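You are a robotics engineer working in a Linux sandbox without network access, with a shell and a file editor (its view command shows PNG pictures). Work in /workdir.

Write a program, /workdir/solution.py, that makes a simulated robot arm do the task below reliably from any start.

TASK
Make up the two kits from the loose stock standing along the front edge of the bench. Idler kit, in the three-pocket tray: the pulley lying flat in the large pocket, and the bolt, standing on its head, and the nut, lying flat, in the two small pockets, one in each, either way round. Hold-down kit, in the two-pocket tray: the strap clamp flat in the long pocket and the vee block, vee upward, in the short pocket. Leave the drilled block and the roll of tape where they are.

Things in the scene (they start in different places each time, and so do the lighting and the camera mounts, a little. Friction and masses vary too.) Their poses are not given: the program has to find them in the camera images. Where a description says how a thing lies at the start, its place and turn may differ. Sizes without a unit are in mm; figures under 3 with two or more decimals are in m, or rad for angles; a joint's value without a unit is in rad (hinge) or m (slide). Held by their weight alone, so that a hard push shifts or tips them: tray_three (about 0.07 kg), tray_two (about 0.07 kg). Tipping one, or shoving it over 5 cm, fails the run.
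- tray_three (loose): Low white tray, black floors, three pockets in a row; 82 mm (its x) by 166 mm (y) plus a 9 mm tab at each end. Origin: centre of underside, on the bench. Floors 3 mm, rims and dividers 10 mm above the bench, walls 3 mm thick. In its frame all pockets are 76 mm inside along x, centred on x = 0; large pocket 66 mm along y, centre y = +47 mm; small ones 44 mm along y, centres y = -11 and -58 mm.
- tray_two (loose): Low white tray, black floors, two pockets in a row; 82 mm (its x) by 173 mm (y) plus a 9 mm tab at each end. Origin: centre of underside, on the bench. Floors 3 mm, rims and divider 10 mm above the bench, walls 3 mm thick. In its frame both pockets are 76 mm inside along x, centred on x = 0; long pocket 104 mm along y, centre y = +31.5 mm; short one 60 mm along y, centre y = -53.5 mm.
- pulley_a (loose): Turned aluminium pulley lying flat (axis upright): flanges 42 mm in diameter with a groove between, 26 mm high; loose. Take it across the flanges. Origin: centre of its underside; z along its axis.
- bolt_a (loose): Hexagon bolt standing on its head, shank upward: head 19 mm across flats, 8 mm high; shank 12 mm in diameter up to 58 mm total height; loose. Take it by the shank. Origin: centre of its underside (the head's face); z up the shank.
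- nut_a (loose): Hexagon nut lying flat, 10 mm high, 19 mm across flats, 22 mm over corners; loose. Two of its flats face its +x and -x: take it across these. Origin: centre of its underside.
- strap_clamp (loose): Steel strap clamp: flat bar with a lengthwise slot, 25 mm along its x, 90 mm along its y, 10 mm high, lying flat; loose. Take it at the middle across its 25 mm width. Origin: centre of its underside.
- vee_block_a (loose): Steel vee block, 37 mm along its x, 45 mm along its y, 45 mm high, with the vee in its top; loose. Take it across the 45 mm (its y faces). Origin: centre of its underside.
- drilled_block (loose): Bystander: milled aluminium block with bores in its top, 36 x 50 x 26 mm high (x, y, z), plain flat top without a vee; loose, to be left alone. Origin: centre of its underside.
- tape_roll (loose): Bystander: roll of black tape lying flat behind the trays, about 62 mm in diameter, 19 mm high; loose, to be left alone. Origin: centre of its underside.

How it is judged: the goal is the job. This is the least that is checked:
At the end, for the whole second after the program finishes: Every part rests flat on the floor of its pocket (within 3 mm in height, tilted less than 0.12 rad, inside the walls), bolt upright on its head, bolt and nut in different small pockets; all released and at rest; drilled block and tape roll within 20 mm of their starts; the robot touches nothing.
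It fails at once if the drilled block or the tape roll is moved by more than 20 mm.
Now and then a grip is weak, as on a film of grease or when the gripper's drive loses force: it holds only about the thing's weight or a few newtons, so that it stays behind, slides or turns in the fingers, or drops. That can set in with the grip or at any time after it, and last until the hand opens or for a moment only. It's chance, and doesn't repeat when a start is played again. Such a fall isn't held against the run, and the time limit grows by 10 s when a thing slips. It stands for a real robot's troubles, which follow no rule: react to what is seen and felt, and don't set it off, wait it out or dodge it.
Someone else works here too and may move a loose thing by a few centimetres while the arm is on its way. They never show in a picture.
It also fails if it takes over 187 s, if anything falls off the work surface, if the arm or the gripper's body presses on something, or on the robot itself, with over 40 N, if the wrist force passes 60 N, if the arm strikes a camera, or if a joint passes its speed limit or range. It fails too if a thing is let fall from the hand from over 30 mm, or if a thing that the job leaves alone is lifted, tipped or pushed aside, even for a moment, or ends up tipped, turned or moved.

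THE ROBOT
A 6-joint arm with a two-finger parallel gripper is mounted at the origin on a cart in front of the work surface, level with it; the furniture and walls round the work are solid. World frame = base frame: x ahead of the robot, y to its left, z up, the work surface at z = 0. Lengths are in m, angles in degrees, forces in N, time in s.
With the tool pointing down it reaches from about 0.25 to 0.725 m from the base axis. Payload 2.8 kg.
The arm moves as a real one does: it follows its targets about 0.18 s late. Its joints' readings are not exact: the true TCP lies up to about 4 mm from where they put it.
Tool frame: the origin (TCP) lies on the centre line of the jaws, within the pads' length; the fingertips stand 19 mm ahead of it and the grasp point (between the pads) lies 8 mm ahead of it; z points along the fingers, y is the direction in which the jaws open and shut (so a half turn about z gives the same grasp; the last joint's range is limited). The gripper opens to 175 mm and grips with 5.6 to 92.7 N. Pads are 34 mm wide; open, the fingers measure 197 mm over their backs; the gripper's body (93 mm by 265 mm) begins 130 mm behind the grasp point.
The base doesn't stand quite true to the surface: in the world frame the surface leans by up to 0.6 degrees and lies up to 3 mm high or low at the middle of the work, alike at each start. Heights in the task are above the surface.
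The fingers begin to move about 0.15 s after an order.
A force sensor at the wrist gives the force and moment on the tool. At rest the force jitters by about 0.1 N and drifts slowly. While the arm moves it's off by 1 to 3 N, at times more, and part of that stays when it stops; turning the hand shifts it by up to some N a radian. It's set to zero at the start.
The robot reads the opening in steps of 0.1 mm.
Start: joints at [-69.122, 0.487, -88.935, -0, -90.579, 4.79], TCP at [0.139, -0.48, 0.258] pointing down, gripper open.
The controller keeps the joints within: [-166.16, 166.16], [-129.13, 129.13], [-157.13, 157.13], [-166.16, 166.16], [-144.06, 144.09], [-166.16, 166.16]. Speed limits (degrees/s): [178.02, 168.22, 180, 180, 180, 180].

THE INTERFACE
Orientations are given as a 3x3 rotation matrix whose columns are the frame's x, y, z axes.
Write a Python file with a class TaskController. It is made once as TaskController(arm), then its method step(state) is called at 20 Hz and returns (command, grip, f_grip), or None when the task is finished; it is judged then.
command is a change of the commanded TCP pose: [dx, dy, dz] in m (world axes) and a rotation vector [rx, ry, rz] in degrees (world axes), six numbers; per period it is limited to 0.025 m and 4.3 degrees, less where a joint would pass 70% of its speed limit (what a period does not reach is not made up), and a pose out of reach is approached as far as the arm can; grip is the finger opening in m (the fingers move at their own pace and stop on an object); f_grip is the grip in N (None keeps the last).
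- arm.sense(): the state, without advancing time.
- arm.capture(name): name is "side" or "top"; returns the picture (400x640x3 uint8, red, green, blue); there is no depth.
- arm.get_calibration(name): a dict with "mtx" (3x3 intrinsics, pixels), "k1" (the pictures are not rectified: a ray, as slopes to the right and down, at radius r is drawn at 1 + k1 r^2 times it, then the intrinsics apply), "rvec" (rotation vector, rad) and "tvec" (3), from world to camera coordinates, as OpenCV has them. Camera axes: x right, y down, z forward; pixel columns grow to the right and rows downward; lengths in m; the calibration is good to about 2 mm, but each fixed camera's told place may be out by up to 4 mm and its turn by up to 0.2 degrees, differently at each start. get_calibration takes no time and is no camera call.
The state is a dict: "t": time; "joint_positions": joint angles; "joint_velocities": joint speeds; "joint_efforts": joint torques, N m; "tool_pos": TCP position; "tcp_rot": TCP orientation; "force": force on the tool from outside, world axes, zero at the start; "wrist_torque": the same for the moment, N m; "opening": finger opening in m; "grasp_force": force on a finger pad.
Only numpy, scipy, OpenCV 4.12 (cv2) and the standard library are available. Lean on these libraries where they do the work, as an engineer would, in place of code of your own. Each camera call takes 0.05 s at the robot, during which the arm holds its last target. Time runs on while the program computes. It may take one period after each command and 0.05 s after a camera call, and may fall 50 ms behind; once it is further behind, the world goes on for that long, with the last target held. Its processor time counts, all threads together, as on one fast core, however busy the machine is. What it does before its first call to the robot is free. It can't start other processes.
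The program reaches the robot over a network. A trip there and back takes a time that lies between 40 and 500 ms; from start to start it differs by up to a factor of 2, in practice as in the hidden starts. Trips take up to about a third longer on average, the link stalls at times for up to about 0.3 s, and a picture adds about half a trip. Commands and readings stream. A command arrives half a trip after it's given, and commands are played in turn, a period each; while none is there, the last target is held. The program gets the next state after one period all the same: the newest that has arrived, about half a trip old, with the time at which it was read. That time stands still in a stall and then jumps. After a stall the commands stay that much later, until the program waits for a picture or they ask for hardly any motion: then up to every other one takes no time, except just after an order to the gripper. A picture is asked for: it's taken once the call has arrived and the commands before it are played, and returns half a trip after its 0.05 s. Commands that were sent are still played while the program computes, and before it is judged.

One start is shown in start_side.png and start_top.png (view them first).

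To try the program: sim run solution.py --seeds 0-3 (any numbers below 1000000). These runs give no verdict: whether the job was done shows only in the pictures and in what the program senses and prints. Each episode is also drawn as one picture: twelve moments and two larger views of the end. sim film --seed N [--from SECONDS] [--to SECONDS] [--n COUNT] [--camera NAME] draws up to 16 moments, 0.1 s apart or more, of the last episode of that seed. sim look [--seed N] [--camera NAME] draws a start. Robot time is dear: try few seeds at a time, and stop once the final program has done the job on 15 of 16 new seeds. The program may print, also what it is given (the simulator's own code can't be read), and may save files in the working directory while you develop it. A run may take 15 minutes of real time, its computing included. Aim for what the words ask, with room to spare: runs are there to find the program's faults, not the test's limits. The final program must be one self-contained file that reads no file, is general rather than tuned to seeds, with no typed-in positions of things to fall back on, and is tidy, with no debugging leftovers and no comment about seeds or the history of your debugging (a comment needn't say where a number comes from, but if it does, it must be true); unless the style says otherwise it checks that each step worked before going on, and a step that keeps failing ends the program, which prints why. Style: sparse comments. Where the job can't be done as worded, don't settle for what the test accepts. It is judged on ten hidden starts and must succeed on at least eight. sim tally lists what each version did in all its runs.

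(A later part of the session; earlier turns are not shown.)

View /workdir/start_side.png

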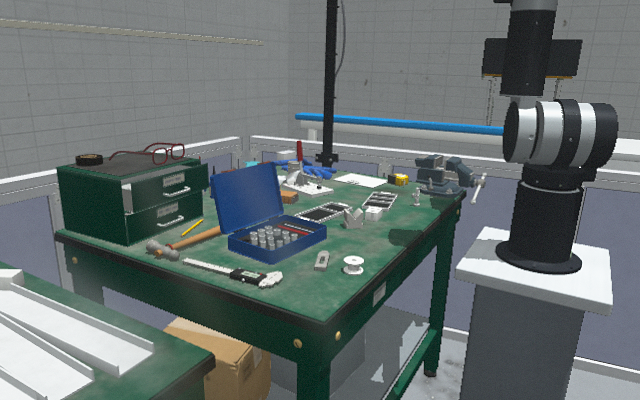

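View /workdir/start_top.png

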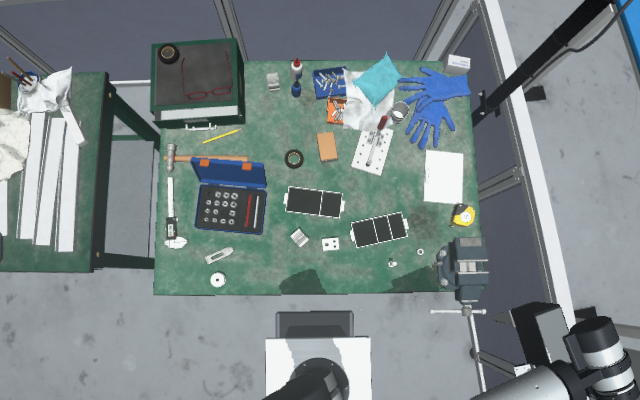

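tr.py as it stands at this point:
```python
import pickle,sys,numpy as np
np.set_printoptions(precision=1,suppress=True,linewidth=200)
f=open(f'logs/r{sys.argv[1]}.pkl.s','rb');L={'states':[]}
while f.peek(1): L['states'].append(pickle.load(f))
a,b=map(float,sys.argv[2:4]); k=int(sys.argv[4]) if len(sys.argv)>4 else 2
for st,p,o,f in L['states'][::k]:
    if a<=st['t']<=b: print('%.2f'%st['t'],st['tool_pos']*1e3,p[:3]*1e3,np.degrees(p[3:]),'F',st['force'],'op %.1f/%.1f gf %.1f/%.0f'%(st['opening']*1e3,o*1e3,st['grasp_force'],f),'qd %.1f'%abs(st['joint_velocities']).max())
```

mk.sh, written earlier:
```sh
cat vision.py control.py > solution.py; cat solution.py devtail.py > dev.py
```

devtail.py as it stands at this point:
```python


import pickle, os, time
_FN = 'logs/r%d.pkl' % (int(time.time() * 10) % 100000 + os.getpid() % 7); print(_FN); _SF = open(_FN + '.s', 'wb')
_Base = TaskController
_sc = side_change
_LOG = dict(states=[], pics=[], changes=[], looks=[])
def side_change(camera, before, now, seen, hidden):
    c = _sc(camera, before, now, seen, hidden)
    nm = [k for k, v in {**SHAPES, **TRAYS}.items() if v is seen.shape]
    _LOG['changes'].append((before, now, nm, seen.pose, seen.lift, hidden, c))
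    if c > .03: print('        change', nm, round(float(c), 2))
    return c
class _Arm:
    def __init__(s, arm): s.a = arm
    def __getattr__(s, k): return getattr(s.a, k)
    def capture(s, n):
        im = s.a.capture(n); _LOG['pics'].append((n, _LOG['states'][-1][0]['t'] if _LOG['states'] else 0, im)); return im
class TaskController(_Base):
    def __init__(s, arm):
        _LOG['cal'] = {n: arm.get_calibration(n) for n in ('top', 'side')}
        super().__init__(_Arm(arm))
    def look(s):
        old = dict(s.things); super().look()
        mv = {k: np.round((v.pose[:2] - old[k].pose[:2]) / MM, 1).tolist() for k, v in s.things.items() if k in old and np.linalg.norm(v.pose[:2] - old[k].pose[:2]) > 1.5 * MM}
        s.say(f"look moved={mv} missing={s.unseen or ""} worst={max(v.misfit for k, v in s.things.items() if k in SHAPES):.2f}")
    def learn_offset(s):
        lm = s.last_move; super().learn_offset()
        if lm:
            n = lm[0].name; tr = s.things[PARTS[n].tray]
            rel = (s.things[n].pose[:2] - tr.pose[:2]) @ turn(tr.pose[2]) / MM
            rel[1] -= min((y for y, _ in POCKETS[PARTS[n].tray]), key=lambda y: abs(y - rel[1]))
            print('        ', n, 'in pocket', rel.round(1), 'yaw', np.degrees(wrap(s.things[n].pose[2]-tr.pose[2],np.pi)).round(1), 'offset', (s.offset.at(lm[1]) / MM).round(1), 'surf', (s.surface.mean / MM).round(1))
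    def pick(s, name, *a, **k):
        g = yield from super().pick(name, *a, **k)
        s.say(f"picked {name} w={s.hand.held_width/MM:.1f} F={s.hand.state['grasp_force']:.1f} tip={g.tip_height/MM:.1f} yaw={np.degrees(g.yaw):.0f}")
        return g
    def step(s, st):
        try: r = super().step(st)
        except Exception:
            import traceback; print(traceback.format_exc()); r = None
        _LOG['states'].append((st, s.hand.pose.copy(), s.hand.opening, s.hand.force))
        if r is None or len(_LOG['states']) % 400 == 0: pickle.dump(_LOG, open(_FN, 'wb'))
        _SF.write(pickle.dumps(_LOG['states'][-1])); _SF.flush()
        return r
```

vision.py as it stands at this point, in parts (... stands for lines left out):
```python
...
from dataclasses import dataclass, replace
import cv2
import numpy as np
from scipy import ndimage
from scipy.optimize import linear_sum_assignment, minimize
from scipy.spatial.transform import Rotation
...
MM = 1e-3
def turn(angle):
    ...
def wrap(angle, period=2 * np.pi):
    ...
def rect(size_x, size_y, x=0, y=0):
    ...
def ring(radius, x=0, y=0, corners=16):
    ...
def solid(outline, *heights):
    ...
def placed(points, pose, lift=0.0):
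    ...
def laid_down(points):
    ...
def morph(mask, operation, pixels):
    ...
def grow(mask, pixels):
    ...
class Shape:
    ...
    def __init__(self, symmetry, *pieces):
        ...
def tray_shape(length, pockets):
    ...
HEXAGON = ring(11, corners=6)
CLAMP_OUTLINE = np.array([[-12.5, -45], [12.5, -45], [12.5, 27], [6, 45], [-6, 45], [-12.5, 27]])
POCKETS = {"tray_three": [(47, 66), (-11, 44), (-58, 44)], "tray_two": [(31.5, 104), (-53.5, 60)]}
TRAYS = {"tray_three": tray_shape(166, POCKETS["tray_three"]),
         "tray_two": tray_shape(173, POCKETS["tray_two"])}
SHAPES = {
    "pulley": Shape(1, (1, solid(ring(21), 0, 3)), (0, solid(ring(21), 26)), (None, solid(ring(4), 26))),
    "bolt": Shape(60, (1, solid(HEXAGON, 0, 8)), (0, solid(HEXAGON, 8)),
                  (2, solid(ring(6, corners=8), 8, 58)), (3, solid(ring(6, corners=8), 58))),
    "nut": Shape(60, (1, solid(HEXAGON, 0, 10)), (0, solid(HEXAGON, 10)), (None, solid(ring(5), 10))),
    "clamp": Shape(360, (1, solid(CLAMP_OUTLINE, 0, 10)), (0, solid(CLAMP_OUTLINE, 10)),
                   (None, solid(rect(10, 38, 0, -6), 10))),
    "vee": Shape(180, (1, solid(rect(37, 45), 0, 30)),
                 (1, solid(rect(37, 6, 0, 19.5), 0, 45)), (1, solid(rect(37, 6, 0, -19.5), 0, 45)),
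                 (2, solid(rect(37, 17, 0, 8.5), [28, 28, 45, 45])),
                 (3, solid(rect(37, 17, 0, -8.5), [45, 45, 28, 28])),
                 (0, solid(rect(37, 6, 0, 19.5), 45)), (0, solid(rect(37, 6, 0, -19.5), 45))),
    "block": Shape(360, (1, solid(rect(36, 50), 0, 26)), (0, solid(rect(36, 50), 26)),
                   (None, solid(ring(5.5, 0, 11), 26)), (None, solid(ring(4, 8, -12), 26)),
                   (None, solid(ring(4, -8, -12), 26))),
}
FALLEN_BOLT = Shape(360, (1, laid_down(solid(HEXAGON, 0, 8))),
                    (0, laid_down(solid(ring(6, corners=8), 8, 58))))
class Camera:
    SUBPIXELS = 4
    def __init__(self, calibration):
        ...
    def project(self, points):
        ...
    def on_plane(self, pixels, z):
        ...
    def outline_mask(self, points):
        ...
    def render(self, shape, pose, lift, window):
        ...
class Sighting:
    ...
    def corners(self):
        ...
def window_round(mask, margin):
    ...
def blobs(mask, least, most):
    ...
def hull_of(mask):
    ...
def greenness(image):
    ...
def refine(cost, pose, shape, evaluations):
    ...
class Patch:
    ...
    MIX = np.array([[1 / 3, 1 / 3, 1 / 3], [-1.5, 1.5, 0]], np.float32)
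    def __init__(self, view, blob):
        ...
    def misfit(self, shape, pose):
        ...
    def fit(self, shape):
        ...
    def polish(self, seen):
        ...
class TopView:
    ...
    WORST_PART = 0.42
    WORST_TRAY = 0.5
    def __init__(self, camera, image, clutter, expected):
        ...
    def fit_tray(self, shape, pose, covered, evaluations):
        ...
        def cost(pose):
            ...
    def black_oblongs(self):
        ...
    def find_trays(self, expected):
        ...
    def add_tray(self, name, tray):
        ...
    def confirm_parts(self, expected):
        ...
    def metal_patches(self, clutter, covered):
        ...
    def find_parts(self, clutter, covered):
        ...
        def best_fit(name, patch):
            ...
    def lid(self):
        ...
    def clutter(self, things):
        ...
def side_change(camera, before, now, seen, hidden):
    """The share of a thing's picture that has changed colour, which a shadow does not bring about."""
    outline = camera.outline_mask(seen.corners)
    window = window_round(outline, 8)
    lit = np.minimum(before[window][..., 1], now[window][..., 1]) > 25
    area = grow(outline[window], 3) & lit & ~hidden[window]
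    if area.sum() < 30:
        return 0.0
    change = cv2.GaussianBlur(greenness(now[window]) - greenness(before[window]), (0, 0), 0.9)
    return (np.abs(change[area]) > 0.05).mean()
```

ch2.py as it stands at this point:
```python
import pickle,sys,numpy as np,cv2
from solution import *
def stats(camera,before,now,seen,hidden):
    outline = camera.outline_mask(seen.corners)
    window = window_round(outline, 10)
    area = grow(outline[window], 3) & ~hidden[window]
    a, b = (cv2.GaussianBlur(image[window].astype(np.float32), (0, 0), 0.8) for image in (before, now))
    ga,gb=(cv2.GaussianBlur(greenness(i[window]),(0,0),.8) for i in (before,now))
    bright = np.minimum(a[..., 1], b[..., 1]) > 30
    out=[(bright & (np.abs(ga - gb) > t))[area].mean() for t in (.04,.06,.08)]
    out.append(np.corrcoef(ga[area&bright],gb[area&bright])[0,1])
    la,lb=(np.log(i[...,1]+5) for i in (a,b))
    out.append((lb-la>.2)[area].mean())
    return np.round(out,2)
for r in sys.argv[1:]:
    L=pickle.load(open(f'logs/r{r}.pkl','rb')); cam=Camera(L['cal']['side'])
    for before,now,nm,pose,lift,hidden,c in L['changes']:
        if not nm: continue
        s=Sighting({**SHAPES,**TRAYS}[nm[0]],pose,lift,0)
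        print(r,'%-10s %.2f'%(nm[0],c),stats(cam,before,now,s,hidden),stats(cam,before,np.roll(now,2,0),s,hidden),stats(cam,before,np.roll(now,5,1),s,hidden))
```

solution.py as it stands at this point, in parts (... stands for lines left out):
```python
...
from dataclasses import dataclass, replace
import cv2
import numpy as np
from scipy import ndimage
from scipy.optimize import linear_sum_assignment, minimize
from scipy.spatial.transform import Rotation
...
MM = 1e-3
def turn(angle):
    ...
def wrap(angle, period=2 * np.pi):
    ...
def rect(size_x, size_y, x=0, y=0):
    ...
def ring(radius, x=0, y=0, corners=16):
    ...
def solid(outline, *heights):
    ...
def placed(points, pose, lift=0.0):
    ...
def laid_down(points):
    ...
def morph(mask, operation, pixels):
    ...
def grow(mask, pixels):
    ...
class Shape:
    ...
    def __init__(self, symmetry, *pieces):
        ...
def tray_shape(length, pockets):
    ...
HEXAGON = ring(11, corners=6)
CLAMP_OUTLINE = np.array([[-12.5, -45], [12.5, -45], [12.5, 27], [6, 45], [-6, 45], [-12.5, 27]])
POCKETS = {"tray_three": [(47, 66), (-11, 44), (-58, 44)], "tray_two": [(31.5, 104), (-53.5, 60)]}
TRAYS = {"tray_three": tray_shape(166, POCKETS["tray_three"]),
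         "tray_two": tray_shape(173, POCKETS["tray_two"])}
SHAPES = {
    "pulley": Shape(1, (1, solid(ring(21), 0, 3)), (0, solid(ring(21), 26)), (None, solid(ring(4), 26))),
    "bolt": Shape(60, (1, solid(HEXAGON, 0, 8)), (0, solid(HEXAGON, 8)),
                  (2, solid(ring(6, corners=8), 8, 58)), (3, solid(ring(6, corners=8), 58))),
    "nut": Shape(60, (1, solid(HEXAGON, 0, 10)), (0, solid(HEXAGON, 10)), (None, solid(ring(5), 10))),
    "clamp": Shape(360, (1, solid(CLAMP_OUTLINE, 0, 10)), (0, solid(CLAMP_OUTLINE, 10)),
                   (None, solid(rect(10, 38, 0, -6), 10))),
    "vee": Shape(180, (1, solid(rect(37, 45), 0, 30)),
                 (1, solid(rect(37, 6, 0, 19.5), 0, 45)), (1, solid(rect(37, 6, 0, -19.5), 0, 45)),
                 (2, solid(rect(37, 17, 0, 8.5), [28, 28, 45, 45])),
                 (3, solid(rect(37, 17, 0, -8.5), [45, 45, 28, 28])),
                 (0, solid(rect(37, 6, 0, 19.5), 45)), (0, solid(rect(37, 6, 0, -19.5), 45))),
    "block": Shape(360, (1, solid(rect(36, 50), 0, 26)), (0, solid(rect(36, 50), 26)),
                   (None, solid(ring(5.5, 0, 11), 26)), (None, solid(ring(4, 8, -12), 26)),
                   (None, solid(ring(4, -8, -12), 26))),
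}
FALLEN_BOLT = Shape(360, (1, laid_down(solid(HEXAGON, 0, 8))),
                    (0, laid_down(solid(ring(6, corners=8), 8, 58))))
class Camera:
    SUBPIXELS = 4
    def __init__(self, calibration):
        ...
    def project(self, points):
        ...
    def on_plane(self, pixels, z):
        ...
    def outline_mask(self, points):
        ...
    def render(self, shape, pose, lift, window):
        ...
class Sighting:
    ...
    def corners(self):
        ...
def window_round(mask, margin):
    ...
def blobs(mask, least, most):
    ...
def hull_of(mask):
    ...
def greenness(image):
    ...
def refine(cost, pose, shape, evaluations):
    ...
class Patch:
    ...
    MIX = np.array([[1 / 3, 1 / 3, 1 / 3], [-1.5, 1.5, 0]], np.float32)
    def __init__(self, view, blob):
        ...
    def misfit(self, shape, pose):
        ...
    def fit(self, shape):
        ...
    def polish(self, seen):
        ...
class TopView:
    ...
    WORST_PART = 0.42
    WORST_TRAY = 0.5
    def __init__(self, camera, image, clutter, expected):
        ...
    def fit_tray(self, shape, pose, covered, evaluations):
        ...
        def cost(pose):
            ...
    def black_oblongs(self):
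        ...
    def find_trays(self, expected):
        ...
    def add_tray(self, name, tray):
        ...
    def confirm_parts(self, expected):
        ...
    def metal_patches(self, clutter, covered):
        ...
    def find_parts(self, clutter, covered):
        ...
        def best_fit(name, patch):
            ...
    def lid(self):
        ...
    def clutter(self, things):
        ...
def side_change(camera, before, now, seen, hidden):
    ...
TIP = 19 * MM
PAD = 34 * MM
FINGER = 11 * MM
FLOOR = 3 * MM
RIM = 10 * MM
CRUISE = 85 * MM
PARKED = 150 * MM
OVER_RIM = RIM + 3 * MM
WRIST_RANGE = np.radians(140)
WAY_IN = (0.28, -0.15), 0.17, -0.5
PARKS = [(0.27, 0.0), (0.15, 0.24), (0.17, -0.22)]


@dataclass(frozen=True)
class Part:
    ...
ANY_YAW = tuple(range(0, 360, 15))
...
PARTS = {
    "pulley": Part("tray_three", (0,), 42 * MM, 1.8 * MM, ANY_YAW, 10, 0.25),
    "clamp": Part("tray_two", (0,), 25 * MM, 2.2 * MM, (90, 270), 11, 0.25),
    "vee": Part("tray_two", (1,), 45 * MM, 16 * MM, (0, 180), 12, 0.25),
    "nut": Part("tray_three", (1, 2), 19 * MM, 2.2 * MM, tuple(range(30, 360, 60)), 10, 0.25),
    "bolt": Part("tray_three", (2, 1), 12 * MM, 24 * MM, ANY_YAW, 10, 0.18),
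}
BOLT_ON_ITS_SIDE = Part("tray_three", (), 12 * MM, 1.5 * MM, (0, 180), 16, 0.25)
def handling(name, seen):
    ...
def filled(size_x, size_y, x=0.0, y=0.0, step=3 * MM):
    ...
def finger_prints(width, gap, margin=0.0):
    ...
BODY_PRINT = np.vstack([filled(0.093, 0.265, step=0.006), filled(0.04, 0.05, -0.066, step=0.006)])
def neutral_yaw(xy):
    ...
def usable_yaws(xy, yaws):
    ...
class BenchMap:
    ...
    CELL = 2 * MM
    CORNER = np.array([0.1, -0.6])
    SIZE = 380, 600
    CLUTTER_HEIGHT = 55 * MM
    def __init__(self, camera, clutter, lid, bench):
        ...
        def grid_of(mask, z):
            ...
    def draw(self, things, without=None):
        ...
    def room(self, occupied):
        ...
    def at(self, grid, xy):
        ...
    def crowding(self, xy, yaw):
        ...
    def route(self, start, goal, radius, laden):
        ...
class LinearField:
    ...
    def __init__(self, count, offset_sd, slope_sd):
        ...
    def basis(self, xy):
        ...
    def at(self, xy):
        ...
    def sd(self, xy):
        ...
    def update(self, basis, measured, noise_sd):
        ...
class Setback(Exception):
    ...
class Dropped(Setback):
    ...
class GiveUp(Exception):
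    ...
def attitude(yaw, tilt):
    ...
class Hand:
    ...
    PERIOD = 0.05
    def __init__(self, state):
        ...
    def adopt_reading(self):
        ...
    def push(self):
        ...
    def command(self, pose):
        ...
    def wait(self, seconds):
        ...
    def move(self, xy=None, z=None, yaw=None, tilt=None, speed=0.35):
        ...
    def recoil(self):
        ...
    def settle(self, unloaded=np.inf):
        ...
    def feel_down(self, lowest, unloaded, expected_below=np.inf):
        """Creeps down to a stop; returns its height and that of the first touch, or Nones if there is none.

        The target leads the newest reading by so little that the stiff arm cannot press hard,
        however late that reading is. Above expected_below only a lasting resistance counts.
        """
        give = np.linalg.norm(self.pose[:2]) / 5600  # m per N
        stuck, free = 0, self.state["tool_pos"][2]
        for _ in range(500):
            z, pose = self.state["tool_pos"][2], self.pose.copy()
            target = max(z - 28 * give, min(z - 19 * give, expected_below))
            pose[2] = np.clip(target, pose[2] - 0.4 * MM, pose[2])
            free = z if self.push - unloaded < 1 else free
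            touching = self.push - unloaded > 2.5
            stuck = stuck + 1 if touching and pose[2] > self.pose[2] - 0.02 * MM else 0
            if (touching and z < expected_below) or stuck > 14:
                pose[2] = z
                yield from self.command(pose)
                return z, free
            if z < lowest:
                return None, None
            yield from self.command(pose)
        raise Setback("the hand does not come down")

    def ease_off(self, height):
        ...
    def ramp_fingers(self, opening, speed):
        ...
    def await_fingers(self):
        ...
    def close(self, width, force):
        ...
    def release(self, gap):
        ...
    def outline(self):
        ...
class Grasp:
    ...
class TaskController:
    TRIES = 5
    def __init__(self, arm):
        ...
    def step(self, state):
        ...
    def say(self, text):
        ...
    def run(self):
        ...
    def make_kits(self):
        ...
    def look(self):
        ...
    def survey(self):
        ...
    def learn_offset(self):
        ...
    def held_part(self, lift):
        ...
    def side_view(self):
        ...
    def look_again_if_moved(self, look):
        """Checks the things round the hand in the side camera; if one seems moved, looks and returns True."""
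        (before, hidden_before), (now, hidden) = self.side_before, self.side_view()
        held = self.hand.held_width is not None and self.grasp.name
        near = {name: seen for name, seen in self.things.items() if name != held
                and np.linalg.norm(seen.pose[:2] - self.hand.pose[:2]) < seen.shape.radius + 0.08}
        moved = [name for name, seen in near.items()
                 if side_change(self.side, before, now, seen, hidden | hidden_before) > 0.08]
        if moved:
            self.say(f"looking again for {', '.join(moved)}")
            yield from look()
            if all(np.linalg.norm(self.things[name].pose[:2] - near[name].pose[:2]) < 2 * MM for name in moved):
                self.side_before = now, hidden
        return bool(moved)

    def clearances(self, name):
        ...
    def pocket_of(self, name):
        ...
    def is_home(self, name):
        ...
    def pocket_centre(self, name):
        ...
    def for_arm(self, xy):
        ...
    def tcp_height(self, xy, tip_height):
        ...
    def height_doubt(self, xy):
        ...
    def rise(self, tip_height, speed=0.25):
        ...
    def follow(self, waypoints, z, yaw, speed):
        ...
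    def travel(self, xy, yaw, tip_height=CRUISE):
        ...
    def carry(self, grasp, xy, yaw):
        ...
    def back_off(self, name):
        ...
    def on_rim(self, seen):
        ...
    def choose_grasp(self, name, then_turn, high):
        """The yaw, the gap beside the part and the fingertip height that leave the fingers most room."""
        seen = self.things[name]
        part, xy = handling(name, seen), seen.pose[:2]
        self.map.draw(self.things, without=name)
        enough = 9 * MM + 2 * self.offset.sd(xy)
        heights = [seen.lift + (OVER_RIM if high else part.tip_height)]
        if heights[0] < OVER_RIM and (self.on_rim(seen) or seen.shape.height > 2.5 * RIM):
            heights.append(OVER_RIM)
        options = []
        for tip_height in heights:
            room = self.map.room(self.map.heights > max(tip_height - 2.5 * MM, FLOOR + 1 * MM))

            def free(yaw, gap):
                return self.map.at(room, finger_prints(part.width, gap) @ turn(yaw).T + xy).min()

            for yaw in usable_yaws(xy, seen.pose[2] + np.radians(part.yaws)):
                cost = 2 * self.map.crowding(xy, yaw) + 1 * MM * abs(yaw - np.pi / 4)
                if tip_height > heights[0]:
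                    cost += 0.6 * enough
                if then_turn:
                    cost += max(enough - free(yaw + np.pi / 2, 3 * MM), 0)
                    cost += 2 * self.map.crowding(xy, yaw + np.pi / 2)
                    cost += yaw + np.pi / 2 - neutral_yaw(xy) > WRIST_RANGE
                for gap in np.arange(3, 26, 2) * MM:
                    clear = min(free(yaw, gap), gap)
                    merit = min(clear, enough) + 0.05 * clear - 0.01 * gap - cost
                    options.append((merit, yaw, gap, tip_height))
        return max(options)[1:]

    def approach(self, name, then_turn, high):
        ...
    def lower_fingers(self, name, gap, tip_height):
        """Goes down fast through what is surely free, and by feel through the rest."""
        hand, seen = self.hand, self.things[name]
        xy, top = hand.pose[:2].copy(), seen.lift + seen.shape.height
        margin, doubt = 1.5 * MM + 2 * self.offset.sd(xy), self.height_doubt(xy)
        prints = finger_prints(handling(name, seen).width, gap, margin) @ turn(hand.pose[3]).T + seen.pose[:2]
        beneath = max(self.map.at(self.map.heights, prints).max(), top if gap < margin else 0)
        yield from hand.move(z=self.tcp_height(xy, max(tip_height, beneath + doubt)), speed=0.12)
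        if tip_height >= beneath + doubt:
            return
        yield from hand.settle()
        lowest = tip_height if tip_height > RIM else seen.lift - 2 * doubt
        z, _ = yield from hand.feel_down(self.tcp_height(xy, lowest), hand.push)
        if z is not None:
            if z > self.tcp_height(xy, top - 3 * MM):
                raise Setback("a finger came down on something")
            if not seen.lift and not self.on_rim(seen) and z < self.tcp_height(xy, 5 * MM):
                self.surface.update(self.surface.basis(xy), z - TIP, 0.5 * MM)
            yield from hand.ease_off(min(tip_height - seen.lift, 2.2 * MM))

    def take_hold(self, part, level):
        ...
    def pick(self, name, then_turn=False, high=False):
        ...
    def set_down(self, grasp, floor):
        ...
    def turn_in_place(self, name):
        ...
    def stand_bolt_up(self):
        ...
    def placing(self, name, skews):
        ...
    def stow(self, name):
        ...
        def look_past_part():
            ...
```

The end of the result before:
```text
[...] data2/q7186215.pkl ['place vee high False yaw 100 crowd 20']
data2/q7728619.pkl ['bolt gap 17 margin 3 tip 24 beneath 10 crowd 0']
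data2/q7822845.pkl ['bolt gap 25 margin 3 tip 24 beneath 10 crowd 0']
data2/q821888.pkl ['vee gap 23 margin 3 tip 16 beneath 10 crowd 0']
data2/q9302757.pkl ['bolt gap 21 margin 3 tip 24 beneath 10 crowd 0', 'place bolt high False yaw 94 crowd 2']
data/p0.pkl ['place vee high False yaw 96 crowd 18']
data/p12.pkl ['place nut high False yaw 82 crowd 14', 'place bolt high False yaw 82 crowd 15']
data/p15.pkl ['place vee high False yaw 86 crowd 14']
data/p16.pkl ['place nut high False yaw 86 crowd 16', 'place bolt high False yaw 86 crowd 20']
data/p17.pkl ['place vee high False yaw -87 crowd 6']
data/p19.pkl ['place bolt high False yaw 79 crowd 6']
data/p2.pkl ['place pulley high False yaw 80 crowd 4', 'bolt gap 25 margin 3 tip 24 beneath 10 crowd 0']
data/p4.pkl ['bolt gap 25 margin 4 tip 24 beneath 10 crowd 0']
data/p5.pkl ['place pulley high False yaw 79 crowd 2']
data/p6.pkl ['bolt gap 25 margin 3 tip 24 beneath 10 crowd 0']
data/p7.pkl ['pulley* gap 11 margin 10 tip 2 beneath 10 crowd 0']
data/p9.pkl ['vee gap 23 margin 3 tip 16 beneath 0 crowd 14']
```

```bash
cd /workdir; python3 - <<'E'
def rep(s,a,b):
    assert a in s,a
    return s.replace(a,b)
s=open('control.py').read()
s=rep(s,"WRIST_RANGE =","OVER_LID = 30 * MM\nWRIST_RANGE =")
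s=rep(s,"            heights.append(OVER_RIM)\n","            heights.append(OVER_RIM)\n        if seen.shape.height > OVER_LID + 10 * MM:\n            heights.append(OVER_LID)\n")
s=rep(s,"cost = 2 * self.map.crowding(xy, yaw) + 1 * MM * abs(yaw - np.pi / 4)\n","cost = 1 * MM * abs(yaw - np.pi / 4)\n                if tip_height < OVER_LID:\n                    cost += 2 * self.map.crowding(xy, yaw)\n")
s=rep(s,"max(enough - free(yaw + np.pi / 2, 3 * MM), 0)","2 * max(0.6 * enough - free(yaw + np.pi / 2, 3 * MM), 0)")
s=rep(s,"range(500)","range(600)")
s=rep(s,"hand.feel_down(self.tcp_height(xy, lowest), hand.push)","hand.feel_down(self.tcp_height(xy, lowest), hand.push, self.tcp_height(xy, RIM + doubt))")
s=rep(s,"hand.feel_down(self.tcp_height(xy, lowest), hand.push, self.tcp_height(xy, RIM + doubt))","hand.feel_down(self.tcp_height(xy, lowest), hand.push, self.tcp_height(xy, 2 * RIM))")
open('control.py','w').write(s)
E
sh mk.sh; OMP_NUM_THREADS=1 python3 dry.py | tr -d "[]'" | tr ',' '\n' | grep -v -e 'place' -e 'beneath 10 crowd 0'; awk 'length>120' solution.py; (sim run dev.py --seeds 20 > o1 &  sim run dev.py --seeds 6 > o2 & sim run dev.py --seeds 22 > o3; wait); cat o1 o2 o3 | grep -v -e 'look moved' -e 'clear of'
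```

```text
data2/q102452.pkl vee gap 13 margin 4 tip 30 beneath 0 crowd 40
data2/q1266425.pkl pulley* gap 11 margin 10 tip 2 beneath 55 crowd 0
data2/q4109371.pkl pulley* gap 13 margin 11 tip 2 beneath 55 crowd 0
data2/q5536764.pkl vee gap 25 margin 3 tip 30 beneath 0 crowd 6
data2/q6268454.pkl pulley gap 25 margin 3 tip 13 beneath 0 crowd 0
data/p9.pkl vee gap 23 margin 3 tip 30 beneath 0 crowd 14
seed 20: ran (126.51 s, 1.03 s of it while the program computed)
  peaks (forces smoothed over 0.04 s; joint_speed as a share of its limit): {'wrist_N': 16.66, 'joint_speed': 0.49}; upsets: ['pulley_a was moved 26 mm at 4.1 s']
  printed:
    logs/r17763.pkl
            change ['pulley'] 0.62
       4.6 s  looking again for pulley
      19.0 s  picked pulley w=42.0 F=10.0 tip=2.0 yaw=39
             pulley in pocket [-148.3  526.9] yaw -8.5 offset [-0.4 -4.1] surf [-2.4  1.  -2.2]
      37.8 s  picked pulley w=42.0 F=10.0 tip=2.0 yaw=52
             pulley in pocket [-0.7 -4.1] yaw 27.7 offset [-0.9 -5.7] surf [-2.9  0.7 -0.7]
      60.6 s  picked clamp w=25.0 F=11.0 tip=2.3 yaw=7
             clamp in pocket [-0.9 -2.4] yaw 0.0 offset [-1.1 -6.7] surf [-3.3 -1.4 -0.7]
      76.0 s  picked vee w=45.0 F=11.9 tip=16.3 yaw=20
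             vee in pocket [-0.   0.7] yaw -88.5 offset [-1.2 -6.8] surf [-3.4 -1.8 -0.5]
      95.6 s  picked nut w=19.0 F=10.0 tip=2.6 yaw=36
             nut in pocket [0.3 0.1] yaw -54.5 offset [-1.2 -7. ] surf [-3.3 -3.3 -1.5]
     111.1 s  picked bolt w=12.0 F=10.0 tip=24.3 yaw=41
             bolt in pocket [0.2 1.1] yaw 15.1 offset [-1.3 -6.4] surf [-3.3 -3.3 -1.5]
     123.6 s  both kits are made up
seed 20 drawn, picture: /workdir/pics/film_98_20.png
1 run
seed 6: ran (114.05 s, 1.04 s of it while the program computed)
  peaks (forces smoothed over 0.04 s; joint_speed as a share of its limit): {'wrist_N': 16.13, 'joint_speed': 0.49}
  printed:
    logs/r17765.pkl
      13.5 s  picked pulley w=42.0 F=10.0 tip=2.0 yaw=36
             pulley in pocket [-142.    -1.7] yaw -77.4 offset [ 1.7 -2.8] surf [-3.1  0.2 -0.6]
      32.2 s  picked pulley w=42.0 F=10.0 tip=2.1 yaw=40
             pulley in pocket [0.4 0.2] yaw -27.0 offset [ 2.1 -2.6] surf [-3.2 -1.5 -0.5]
      50.4 s  picked clamp w=25.0 F=11.0 tip=2.6 yaw=32
             clamp in pocket [-0.1 -1.5] yaw -0.0 offset [ 1.8 -4.1] surf [-3.1 -1.9 -1.1]
      66.7 s  picked vee w=45.0 F=12.0 tip=16.3 yaw=-8
             vee in pocket [-0.2  1.4] yaw 89.7 offset [ 1.6 -3.7] surf [-3.1 -1.8 -1.5]
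      85.0 s  picked nut w=19.0 F=10.0 tip=2.6 yaw=43
             nut in pocket [-0.1 -0.4] yaw -55.4 offset [ 2.  -2.9] surf [-3.1 -2.3 -1.5]
     101.1 s  picked bolt w=12.0 F=10.0 tip=24.3 yaw=38
             bolt in pocket [-0.1 -0.4] yaw -74.8 offset [ 1.9 -3.2] surf [-3.2 -2.7 -1.4]
     111.1 s  both kits are made up
seed 6 drawn, picture: /workdir/pics/film_100_6.png
1 run
seed 22: ran (124.42 s, 1.21 s of it while the program computed)
  peaks (forces smoothed over 0.04 s; joint_speed as a share of its limit): {'wrist_N': 22.96, 'joint_speed': 0.49}
  printed:
    logs/r17766.pkl
            change ['pulley'] 0.03
      12.3 s  picked pulley w=42.0 F=10.0 tip=1.9 yaw=35
             pulley in pocket [-14.7 113.1] yaw -12.8 offset [-0.2 -2.1] surf [-3.2 -0.5  0.6]
      31.4 s  pulley: the grip is weak
      39.8 s  picked pulley w=42.0 F=10.0 tip=2.1 yaw=51
             pulley in pocket [-0.9 -0.2] yaw 33.5 offset [-0.6 -2.4] surf [-3.3 -0.5  0.4]
      58.9 s  picked clamp w=25.0 F=11.0 tip=2.5 yaw=-0
             clamp in pocket [-0.3 -2.4] yaw -0.3 offset [ 0.1 -3. ] surf [-3.3 -1.5 -0.3]
            change ['vee'] 0.05
      75.3 s  picked vee w=45.0 F=12.0 tip=16.3 yaw=39
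             vee in pocket [ 0.2 -0.3] yaw 89.2 offset [-0.3 -3.1] surf [-3.3 -2.5 -0.7]
            change ['nut'] 0.08
      90.8 s  picked nut w=19.0 F=10.0 tip=2.5 yaw=39
            change ['tray_three'] 0.03
             nut in pocket [-0.2 -0.7] yaw -58.4 offset [-1.  -3.3] surf [-3.3 -2.5 -0.6]
     107.8 s  picked bolt w=12.0 F=10.0 tip=24.3 yaw=39
            change ['block'] 0.03
             bolt in pocket [-0.4  0.1] yaw -24.0 offset [-1.3 -3.3] surf [-3.3 -2.7 -0.9]
     121.6 s  both kits are made up
seed 22 drawn, picture: /workdir/pics/film_99_22.png
1 run
```

```bash
cd /workdir; python3 - <<'E'
def rep(s,a,b):
    assert a in s,a
    return s.replace(a,b)
s=open('vision.py').read()
s=rep(s,'''    lit = np.minimum(before[window][..., 1], now[window][..., 1]) > 25
    area = grow(outline[window], 3) & lit & ~hidden[window]
''','''    light = np.minimum(before[window][..., 1], now[window][..., 1])
    area = grow(outline[window], 3) & (light > 25) & ~hidden[window]
''')
s=rep(s,"> 0.05).mean()","> 0.035 + 1.8 / light[area]).mean()")
open('vision.py','w').write(s)
s=open('control.py').read()
s=rep(s,"hidden | hidden_before) > 0.08]","hidden | hidden_before) > 0.1]")
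open('control.py','w').write(s)
E
sh mk.sh; cat > ch2.py <<'E'
import pickle,sys
from solution import *
for r in sys.argv[1:]:
    L=pickle.load(open(f'logs/r{r}.pkl','rb')); cam=Camera(L['cal']['side']); o=[]
    for before,now,nm,pose,lift,hidden,c in L['changes']:
        if not nm: continue
        s=Sighting({**SHAPES,**TRAYS}[nm[0]],pose,lift,0)
        o.append([side_change(cam,before,x,s,hidden) for x in (now,np.roll(now,2,0),np.roll(now,5,1))])
    o=np.array(o); print(r,np.sort(o[:,0])[-3:].round(2),np.sort(o[:,1])[:4].round(2),np.sort(o[:,2])[:4].round(2),len(o))
E
python3 ch2.py 17763 17765 17766 2130 2136
(cat dev.py; sed "s/@PLAN@/{'bolt':'topple','vee':None,'nut':None,'clamp':None}/" inj.py; cat <<'E'
_Inj = TaskController; _sc2 = side_change; _once = [1]
def side_change(camera, before, now, seen, hidden):
    if seen.shape is TRAYS['tray_two'] and _once and _CUR[0].hand.held_width: _once.pop(); return 1.0
    return _sc2(camera, before, now, seen, hidden)
_CUR = []
class TaskController(_Inj):
    def __init__(s, arm): super().__init__(arm); _CUR.append(s)
    def placing(s, name, skews):
        if name == 'pulley':
            cr = s.map.crowding
            if len(skews) == 1: s.map.crowding = lambda *a: 0.02
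            else: del s.map.crowding; skews = [-30]
        return super().placing(name, skews)
    def choose_grasp(s, name, *a):
        y, g, t = super().choose_grasp(name, *a)
        return y, g, OVER_LID if name == 'vee' else t
E
) > t1.py; sim run t1.py --seeds 23 | grep -v 'clear of'
```

```text
17763 [0.  0.  0.6] [0.   0.04 0.11 0.12] [0.   0.   0.19 0.19] 24
17765 [0. 0. 0.] [0.1  0.15 0.16 0.19] [0.07 0.16 0.16 0.18] 25
17766 [0.01 0.01 0.02] [0.03 0.13 0.14 0.15] [0.06 0.1  0.14 0.14] 28
2130 [0.01 0.02 0.02] [0.13 0.13 0.16 0.17] [0.06 0.11 0.14 0.15] 28
2136 [0. 0. 0.] [0.16 0.19 0.19 0.25] [0.12 0.15 0.16 0.16] 20
seed 23: stopped at 187.01 s: out of time (187.01 s, 1.3 s of it while the program computed)
  peaks (forces smoothed over 0.04 s; joint_speed as a share of its limit): {'wrist_N': 25.31, 'joint_speed': 0.58}; upsets: ['pulley_a was moved 27 mm at 3.9 s']
  printed:
    logs/r25173.pkl
       0.0 s  look moved={} missing= worst=0.17
            change ['pulley'] 0.56
            change ['clamp'] 0.08
            change ['vee'] 0.04
       4.9 s  looking again for pulley
       7.2 s  look moved={'pulley': [21.4, 16.5]} missing= worst=0.16
      22.0 s  pulley: a finger came down on something
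      25.3 s  look moved={} missing= worst=0.18
      39.7 s  pulley: a finger came down on something
      42.5 s  look moved={} missing= worst=0.17
      68.6 s  picked pulley w=42.0 F=10.0 tip=2.0 yaw=1
      81.8 s  look moved={'pulley': [1.7, -6.6]} missing= worst=0.15
             pulley in pocket [ 2.8 -6.3] yaw 15.9 offset [ 2.3 -3.7] surf [-3.2  0.  -1.4]
      90.0 s  picked clamp w=25.0 F=11.0 tip=2.5 yaw=15
      94.2 s  looking again for tray_two
      97.2 s  look moved={} missing={'clamp'} worst=0.18
     110.2 s  look moved={} missing= worst=0.17
             clamp in pocket [-1.2 -0.3] yaw -0.7 offset [ 0.6 -3.1] surf [-3.3  0.  -0.9]
     115.6 s  picked vee w=45.0 F=12.0 tip=30.3 yaw=80
     127.4 s  look moved={'vee': [0.0, -1.5]} missing= worst=0.16
             vee in pocket [ 0.5 -1.2] yaw 89.4 offset [ 0.2 -3.8] surf [-3.4  0.1 -0.6]
     136.2 s  picked nut w=19.0 F=10.0 tip=2.6 yaw=96
     146.7 s  look moved={} missing= worst=0.09
             nut in pocket [ 0.5 -0.6] yaw 10.0 offset [ 1.7 -3.3] surf [-3.2 -2.3 -1.6]
     152.0 s  picked bolt w=12.0 F=10.0 tip=30.3 yaw=50
     155.4 s  bolt: injected
     158.4 s  look moved={'bolt': [-11.6, -11.4]} missing= worst=0.21
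     163.8 s  picked bolt w=12.0 F=16.0 tip=1.8 yaw=49
seed 23 drawn, picture: /workdir/pics/film_101_23.png
1 run
```

```bash
cd /workdir; python3 tr.py 25173 7 23 12 | cut -c1-150;  python3 tr.py 25173 43 69 24 | cut -c1-150; cat > mp.py <<'E'
import pickle,sys
from solution import *
L=pickle.load(open(f'logs/r{sys.argv[1]}.pkl','rb')); P={n:[im for m,t,im in L['pics'] if m==n] for n in('top','side')}
class A:
    i=0
    def get_calibration(s,n): return L['cal'][n]
    def capture(s,n): return P[n][s.i]
    def sense(s): return L['states'][0][0]
a=A(); c=TaskController(a); c.look(); a.i=1; c.look()
yaw,gap,tip=c.choose_grasp('pulley',True,False); xy=c.things['pulley'].pose[:2]; print(xy,np.degrees(yaw),gap,tip)
im=cv2.resize(P['top'][1],None,fx=6,fy=6,interpolation=2)
g=np.argwhere(c.map.heights>0)*.002+c.map.CORNER
for q,col in((g[::3],(255,0,255)),(finger_prints(.042,gap)@turn(yaw).T+xy,(255,0,0))):
    for u in c.top.project(np.c_[q,q[:,0]*0]): cv2.circle(im,tuple(np.int32((u+.5)*6)),1,col,-1)
u=np.int32(c.top.project(np.r_[xy,0][None])[0]*6); cv2.imwrite('pics/a.png',im[u[1]-350:u[1]+300,u[0]-450:u[0]+450,::-1])
E
python3 mp.py 25173
```

View /workdir/pics/a.png

```text
7.17 [298.4  61.8 155.6] [270.1   0.2 168.9] [-0.1  0. ] F [-5.4  3.6  0.2] op 64.0/48.0 gf 0.0/20 qd 43.2
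8.96 [269.9   2.3 168.6] [307.6  85.3 150.3] [-27.4   0. ] F [-4.9  1.9  0.3] op 49.5/48.0 gf 0.0/20 qd 32.4
9.56 [310.6  94.  147.8] [355.  192.9 126.7] [-62.1   0. ] F [-2.5  2.9 -0.1] op 48.0/48.0 gf 0.0/20 qd 81.0
10.16 [358.1 200.5 124.6] [381.8 234.9 116.1] [-77.8   0. ] F [ 0.9  1.4 -0.9] op 48.0/48.0 gf 0.0/20 qd 65.2
11.28 [439.7 244.9 104.6] [441.2 244.9 104. ] [-95.6   0. ] F [ 0.1 -1.6  0.3] op 48.0/48.0 gf 0.0/20 qd 2.0
11.88 [441.2 244.9 104.2] [441.2 244.9  82.9] [-95.6   0. ] F [-0.1 -1.9  0.1] op 48.0/48.0 gf 0.0/20 qd 1.0
12.47 [441.2 244.9  83.6] [441.2 244.9  82.4] [-95.6   0. ] F [ 0.2 -1.4  0.3] op 48.0/48.0 gf 0.0/20 qd 0.7
13.07 [441.2 244.8  82.2] [441.2 244.9  79.7] [-95.6   0. ] F [ 0.2 -1.5 -0.2] op 48.0/48.0 gf 0.0/20 qd 0.9
13.68 [441.1 244.8  79.5] [441.2 244.9  76.9] [-95.6   0. ] F [ 0.2 -1.7 -0.2] op 48.0/48.0 gf 0.0/20 qd 0.7
14.28 [441.1 244.8  76.9] [441.2 244.9  74.4] [-95.6   0. ] F [ 0.2 -1.6 -0.4] op 48.0/48.0 gf 0.0/20 qd 0.5
14.88 [441.1 244.8  74.5] [441.2 244.9  72. ] [-95.6   0. ] F [ 0.3 -1.9 -0.1] op 48.0/48.0 gf 0.0/20 qd 0.3
15.47 [441.1 244.8  72.1] [441.2 244.9  69.6] [-95.6   0. ] F [-0.1 -1.4  0.2] op 48.0/48.0 gf 0.0/20 qd 0.4
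16.07 [441.2 244.8  69.6] [441.2 244.9  67.1] [-95.6   0. ] F [ 0.  -1.4  0. ] op 48.0/48.0 gf 0.0/20 qd 0.5
16.68 [441.2 244.8  67.1] [441.2 244.9  64.6] [-95.6   0. ] F [ 0.2 -1.6  0. ] op 48.0/48.0 gf 0.0/20 qd 0.5
17.27 [441.2 244.7  64.5] [441.2 244.9  62. ] [-95.6   0. ] F [ 0.  -1.6 -0.2] op 48.0/48.0 gf 0.0/20 qd 0.5
17.88 [441.2 244.7  62. ] [441.2 244.9  59.5] [-95.6   0. ] F [ 0.1 -1.9 -0.2] op 48.0/48.0 gf 0.0/20 qd 0.5
18.48 [441.2 244.7  59.5] [441.2 244.9  56.9] [-95.6   0. ] F [-0.3 -1.6 -0. ] op 48.0/48.0 gf 0.0/20 qd 0.6
19.07 [441.2 244.7  56.9] [441.2 244.9  54.4] [-95.6   0. ] F [-0.  -1.7 -0. ] op 48.0/48.0 gf 0.0/20 qd 0.6
19.68 [441.2 244.7  54.4] [441.2 244.9  51.9] [-95.6   0. ] F [ 0.4 -1.7  0.2] op 48.0/48.0 gf 0.0/20 qd 0.5
20.27 [441.2 244.7  51.9] [441.2 244.9  49.4] [-95.6   0. ] F [-0.1 -1.6  0.1] op 48.0/48.0 gf 0.0/20 qd 0.6
20.88 [441.2 244.7  49.4] [441.2 244.9  46.9] [-95.6   0. ] F [-0.7 -1.7  2.4] op 48.0/48.0 gf 1.3/20 qd 0.3
21.48 [441.3 244.7  49.3] [441.2 244.9  46.7] [-95.6   0. ] F [-7.3 -3.4 22.6] op 48.0/48.0 gf 11.2/20 qd 0.1
22.07 [441.3 244.7  49.2] [441.2 244.9  50.2] [-95.6   0. ] F [-7.8 -3.8 24.3] op 48.0/48.0 gf 12.0/20 qd 0.1
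22.68 [440.  243.8  50.9] [441.2 244.9 111.2] [-95.6   0. ] F [-0.8 -1.7 -1.5] op 48.0/48.0 gf 0.0/20 qd 9.3
44.63 [312.8  96.4 147.8] [371.9 231.2 118.3] [0.5 0. ] F [-5.1  3.8 -0.2] op 64.0/64.0 gf 0.0/20 qd 43.3
46.34 [441.  244.6 104.6] [441.1 244.6  89.8] [0.7 0. ] F [-4.9  3.5  0.1] op 64.0/64.0 gf 0.0/20 qd 0.4
47.54 [441.2 244.5  83.2] [441.1 244.6  80.7] [0.7 0. ] F [-4.7  3.5  0.4] op 64.0/64.0 gf 0.0/20 qd 0.2
48.74 [441.2 244.5  78.2] [441.1 244.6  75.6] [0.7 0. ] F [-4.6  3.7  0.1] op 64.0/64.0 gf 0.0/20 qd 0.7
49.94 [441.  244.5  72.9] [441.1 244.6  70.4] [0.7 0. ] F [-5.1  4.  -0. ] op 64.0/64.0 gf 0.0/20 qd 0.4
51.14 [441.  244.5  67.9] [441.1 244.6  65.4] [0.7 0. ] F [-4.7  3.5 -0. ] op 64.0/64.0 gf 0.0/20 qd 0.3
52.34 [441.  244.6  63. ] [441.1 244.6  60.4] [0.7 0. ] F [-4.8  3.2  0.2] op 64.0/64.0 gf 0.0/20 qd 0.6
53.54 [441.  244.6  57.9] [441.1 244.6  55.4] [0.7 0. ] F [-4.6  3.5 -0.1] op 64.0/64.0 gf 0.0/20 qd 0.4
54.74 [441.  244.6  52.8] [441.1 244.6  50.3] [0.7 0. ] F [-4.6  3.6  0.1] op 64.0/64.0 gf 0.0/20 qd 0.5
55.94 [441.  244.6  47.8] [441.1 244.6  45.3] [0.7 0. ] F [-4.6  3.5  0.2] op 64.0/64.0 gf 0.0/20 qd 0.6
57.14 [441.  244.6  42.8] [441.1 244.6  40.3] [0.7 0. ] F [-4.8  3.3  0.2] op 64.0/64.0 gf 0.0/20 qd 0.6
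58.34 [441.  244.6  38.6] [441.1 244.6  36.8] [0.7 0. ] F [-4.5  3.5  0.2] op 64.0/64.0 gf 0.0/20 qd 0.4
59.54 [441.  244.5  35.3] [441.1 244.6  33.6] [0.7 0. ] F [-4.6  3.6  0.3] op 64.0/64.0 gf 0.0/20 qd 0.2
60.74 [441.  244.5  32.2] [441.1 244.6  30.5] [0.7 0. ] F [-5.1  3.6  0.2] op 64.0/64.0 gf 0.0/20 qd 0.2
61.94 [441.  244.6  29. ] [441.1 244.6  27.3] [0.7 0. ] F [-4.6  3.2  0.1] op 64.0/64.0 gf 0.0/20 qd 0.4
63.14 [441.  244.6  25.7] [441.1 244.6  24. ] [0.7 0. ] F [-4.9  3.6 -0.5] op 64.0/64.0 gf 0.0/20 qd 0.3
64.34 [441.  244.6  22.5] [441.1 244.6  20.8] [0.7 0. ] F [-4.8  3.5  0.1] op 64.0/64.0 gf 0.0/20 qd 0.3
65.54 [441.  244.6  19.3] [441.1 244.6  17.6] [0.7 0. ] F [-4.6  3.8 -0.4] op 64.0/64.0 gf 0.0/20 qd 0.3
66.74 [441.  244.6  16.1] [441.1 244.6  14.4] [0.7 0. ] F [-4.6  3.5 -0. ] op 64.0/64.0 gf 0.0/20 qd 0.3
67.94 [440.  243.7  16.5] [441.1 244.6  17.2] [0.7 0. ] F [-4.6  3.5 -0.2] op 64.0/36.0 gf 0.0/10 qd 0.2
[0.44117417 0.24486656] -95.55624011295374 0.003 0.0018000000000000002
```

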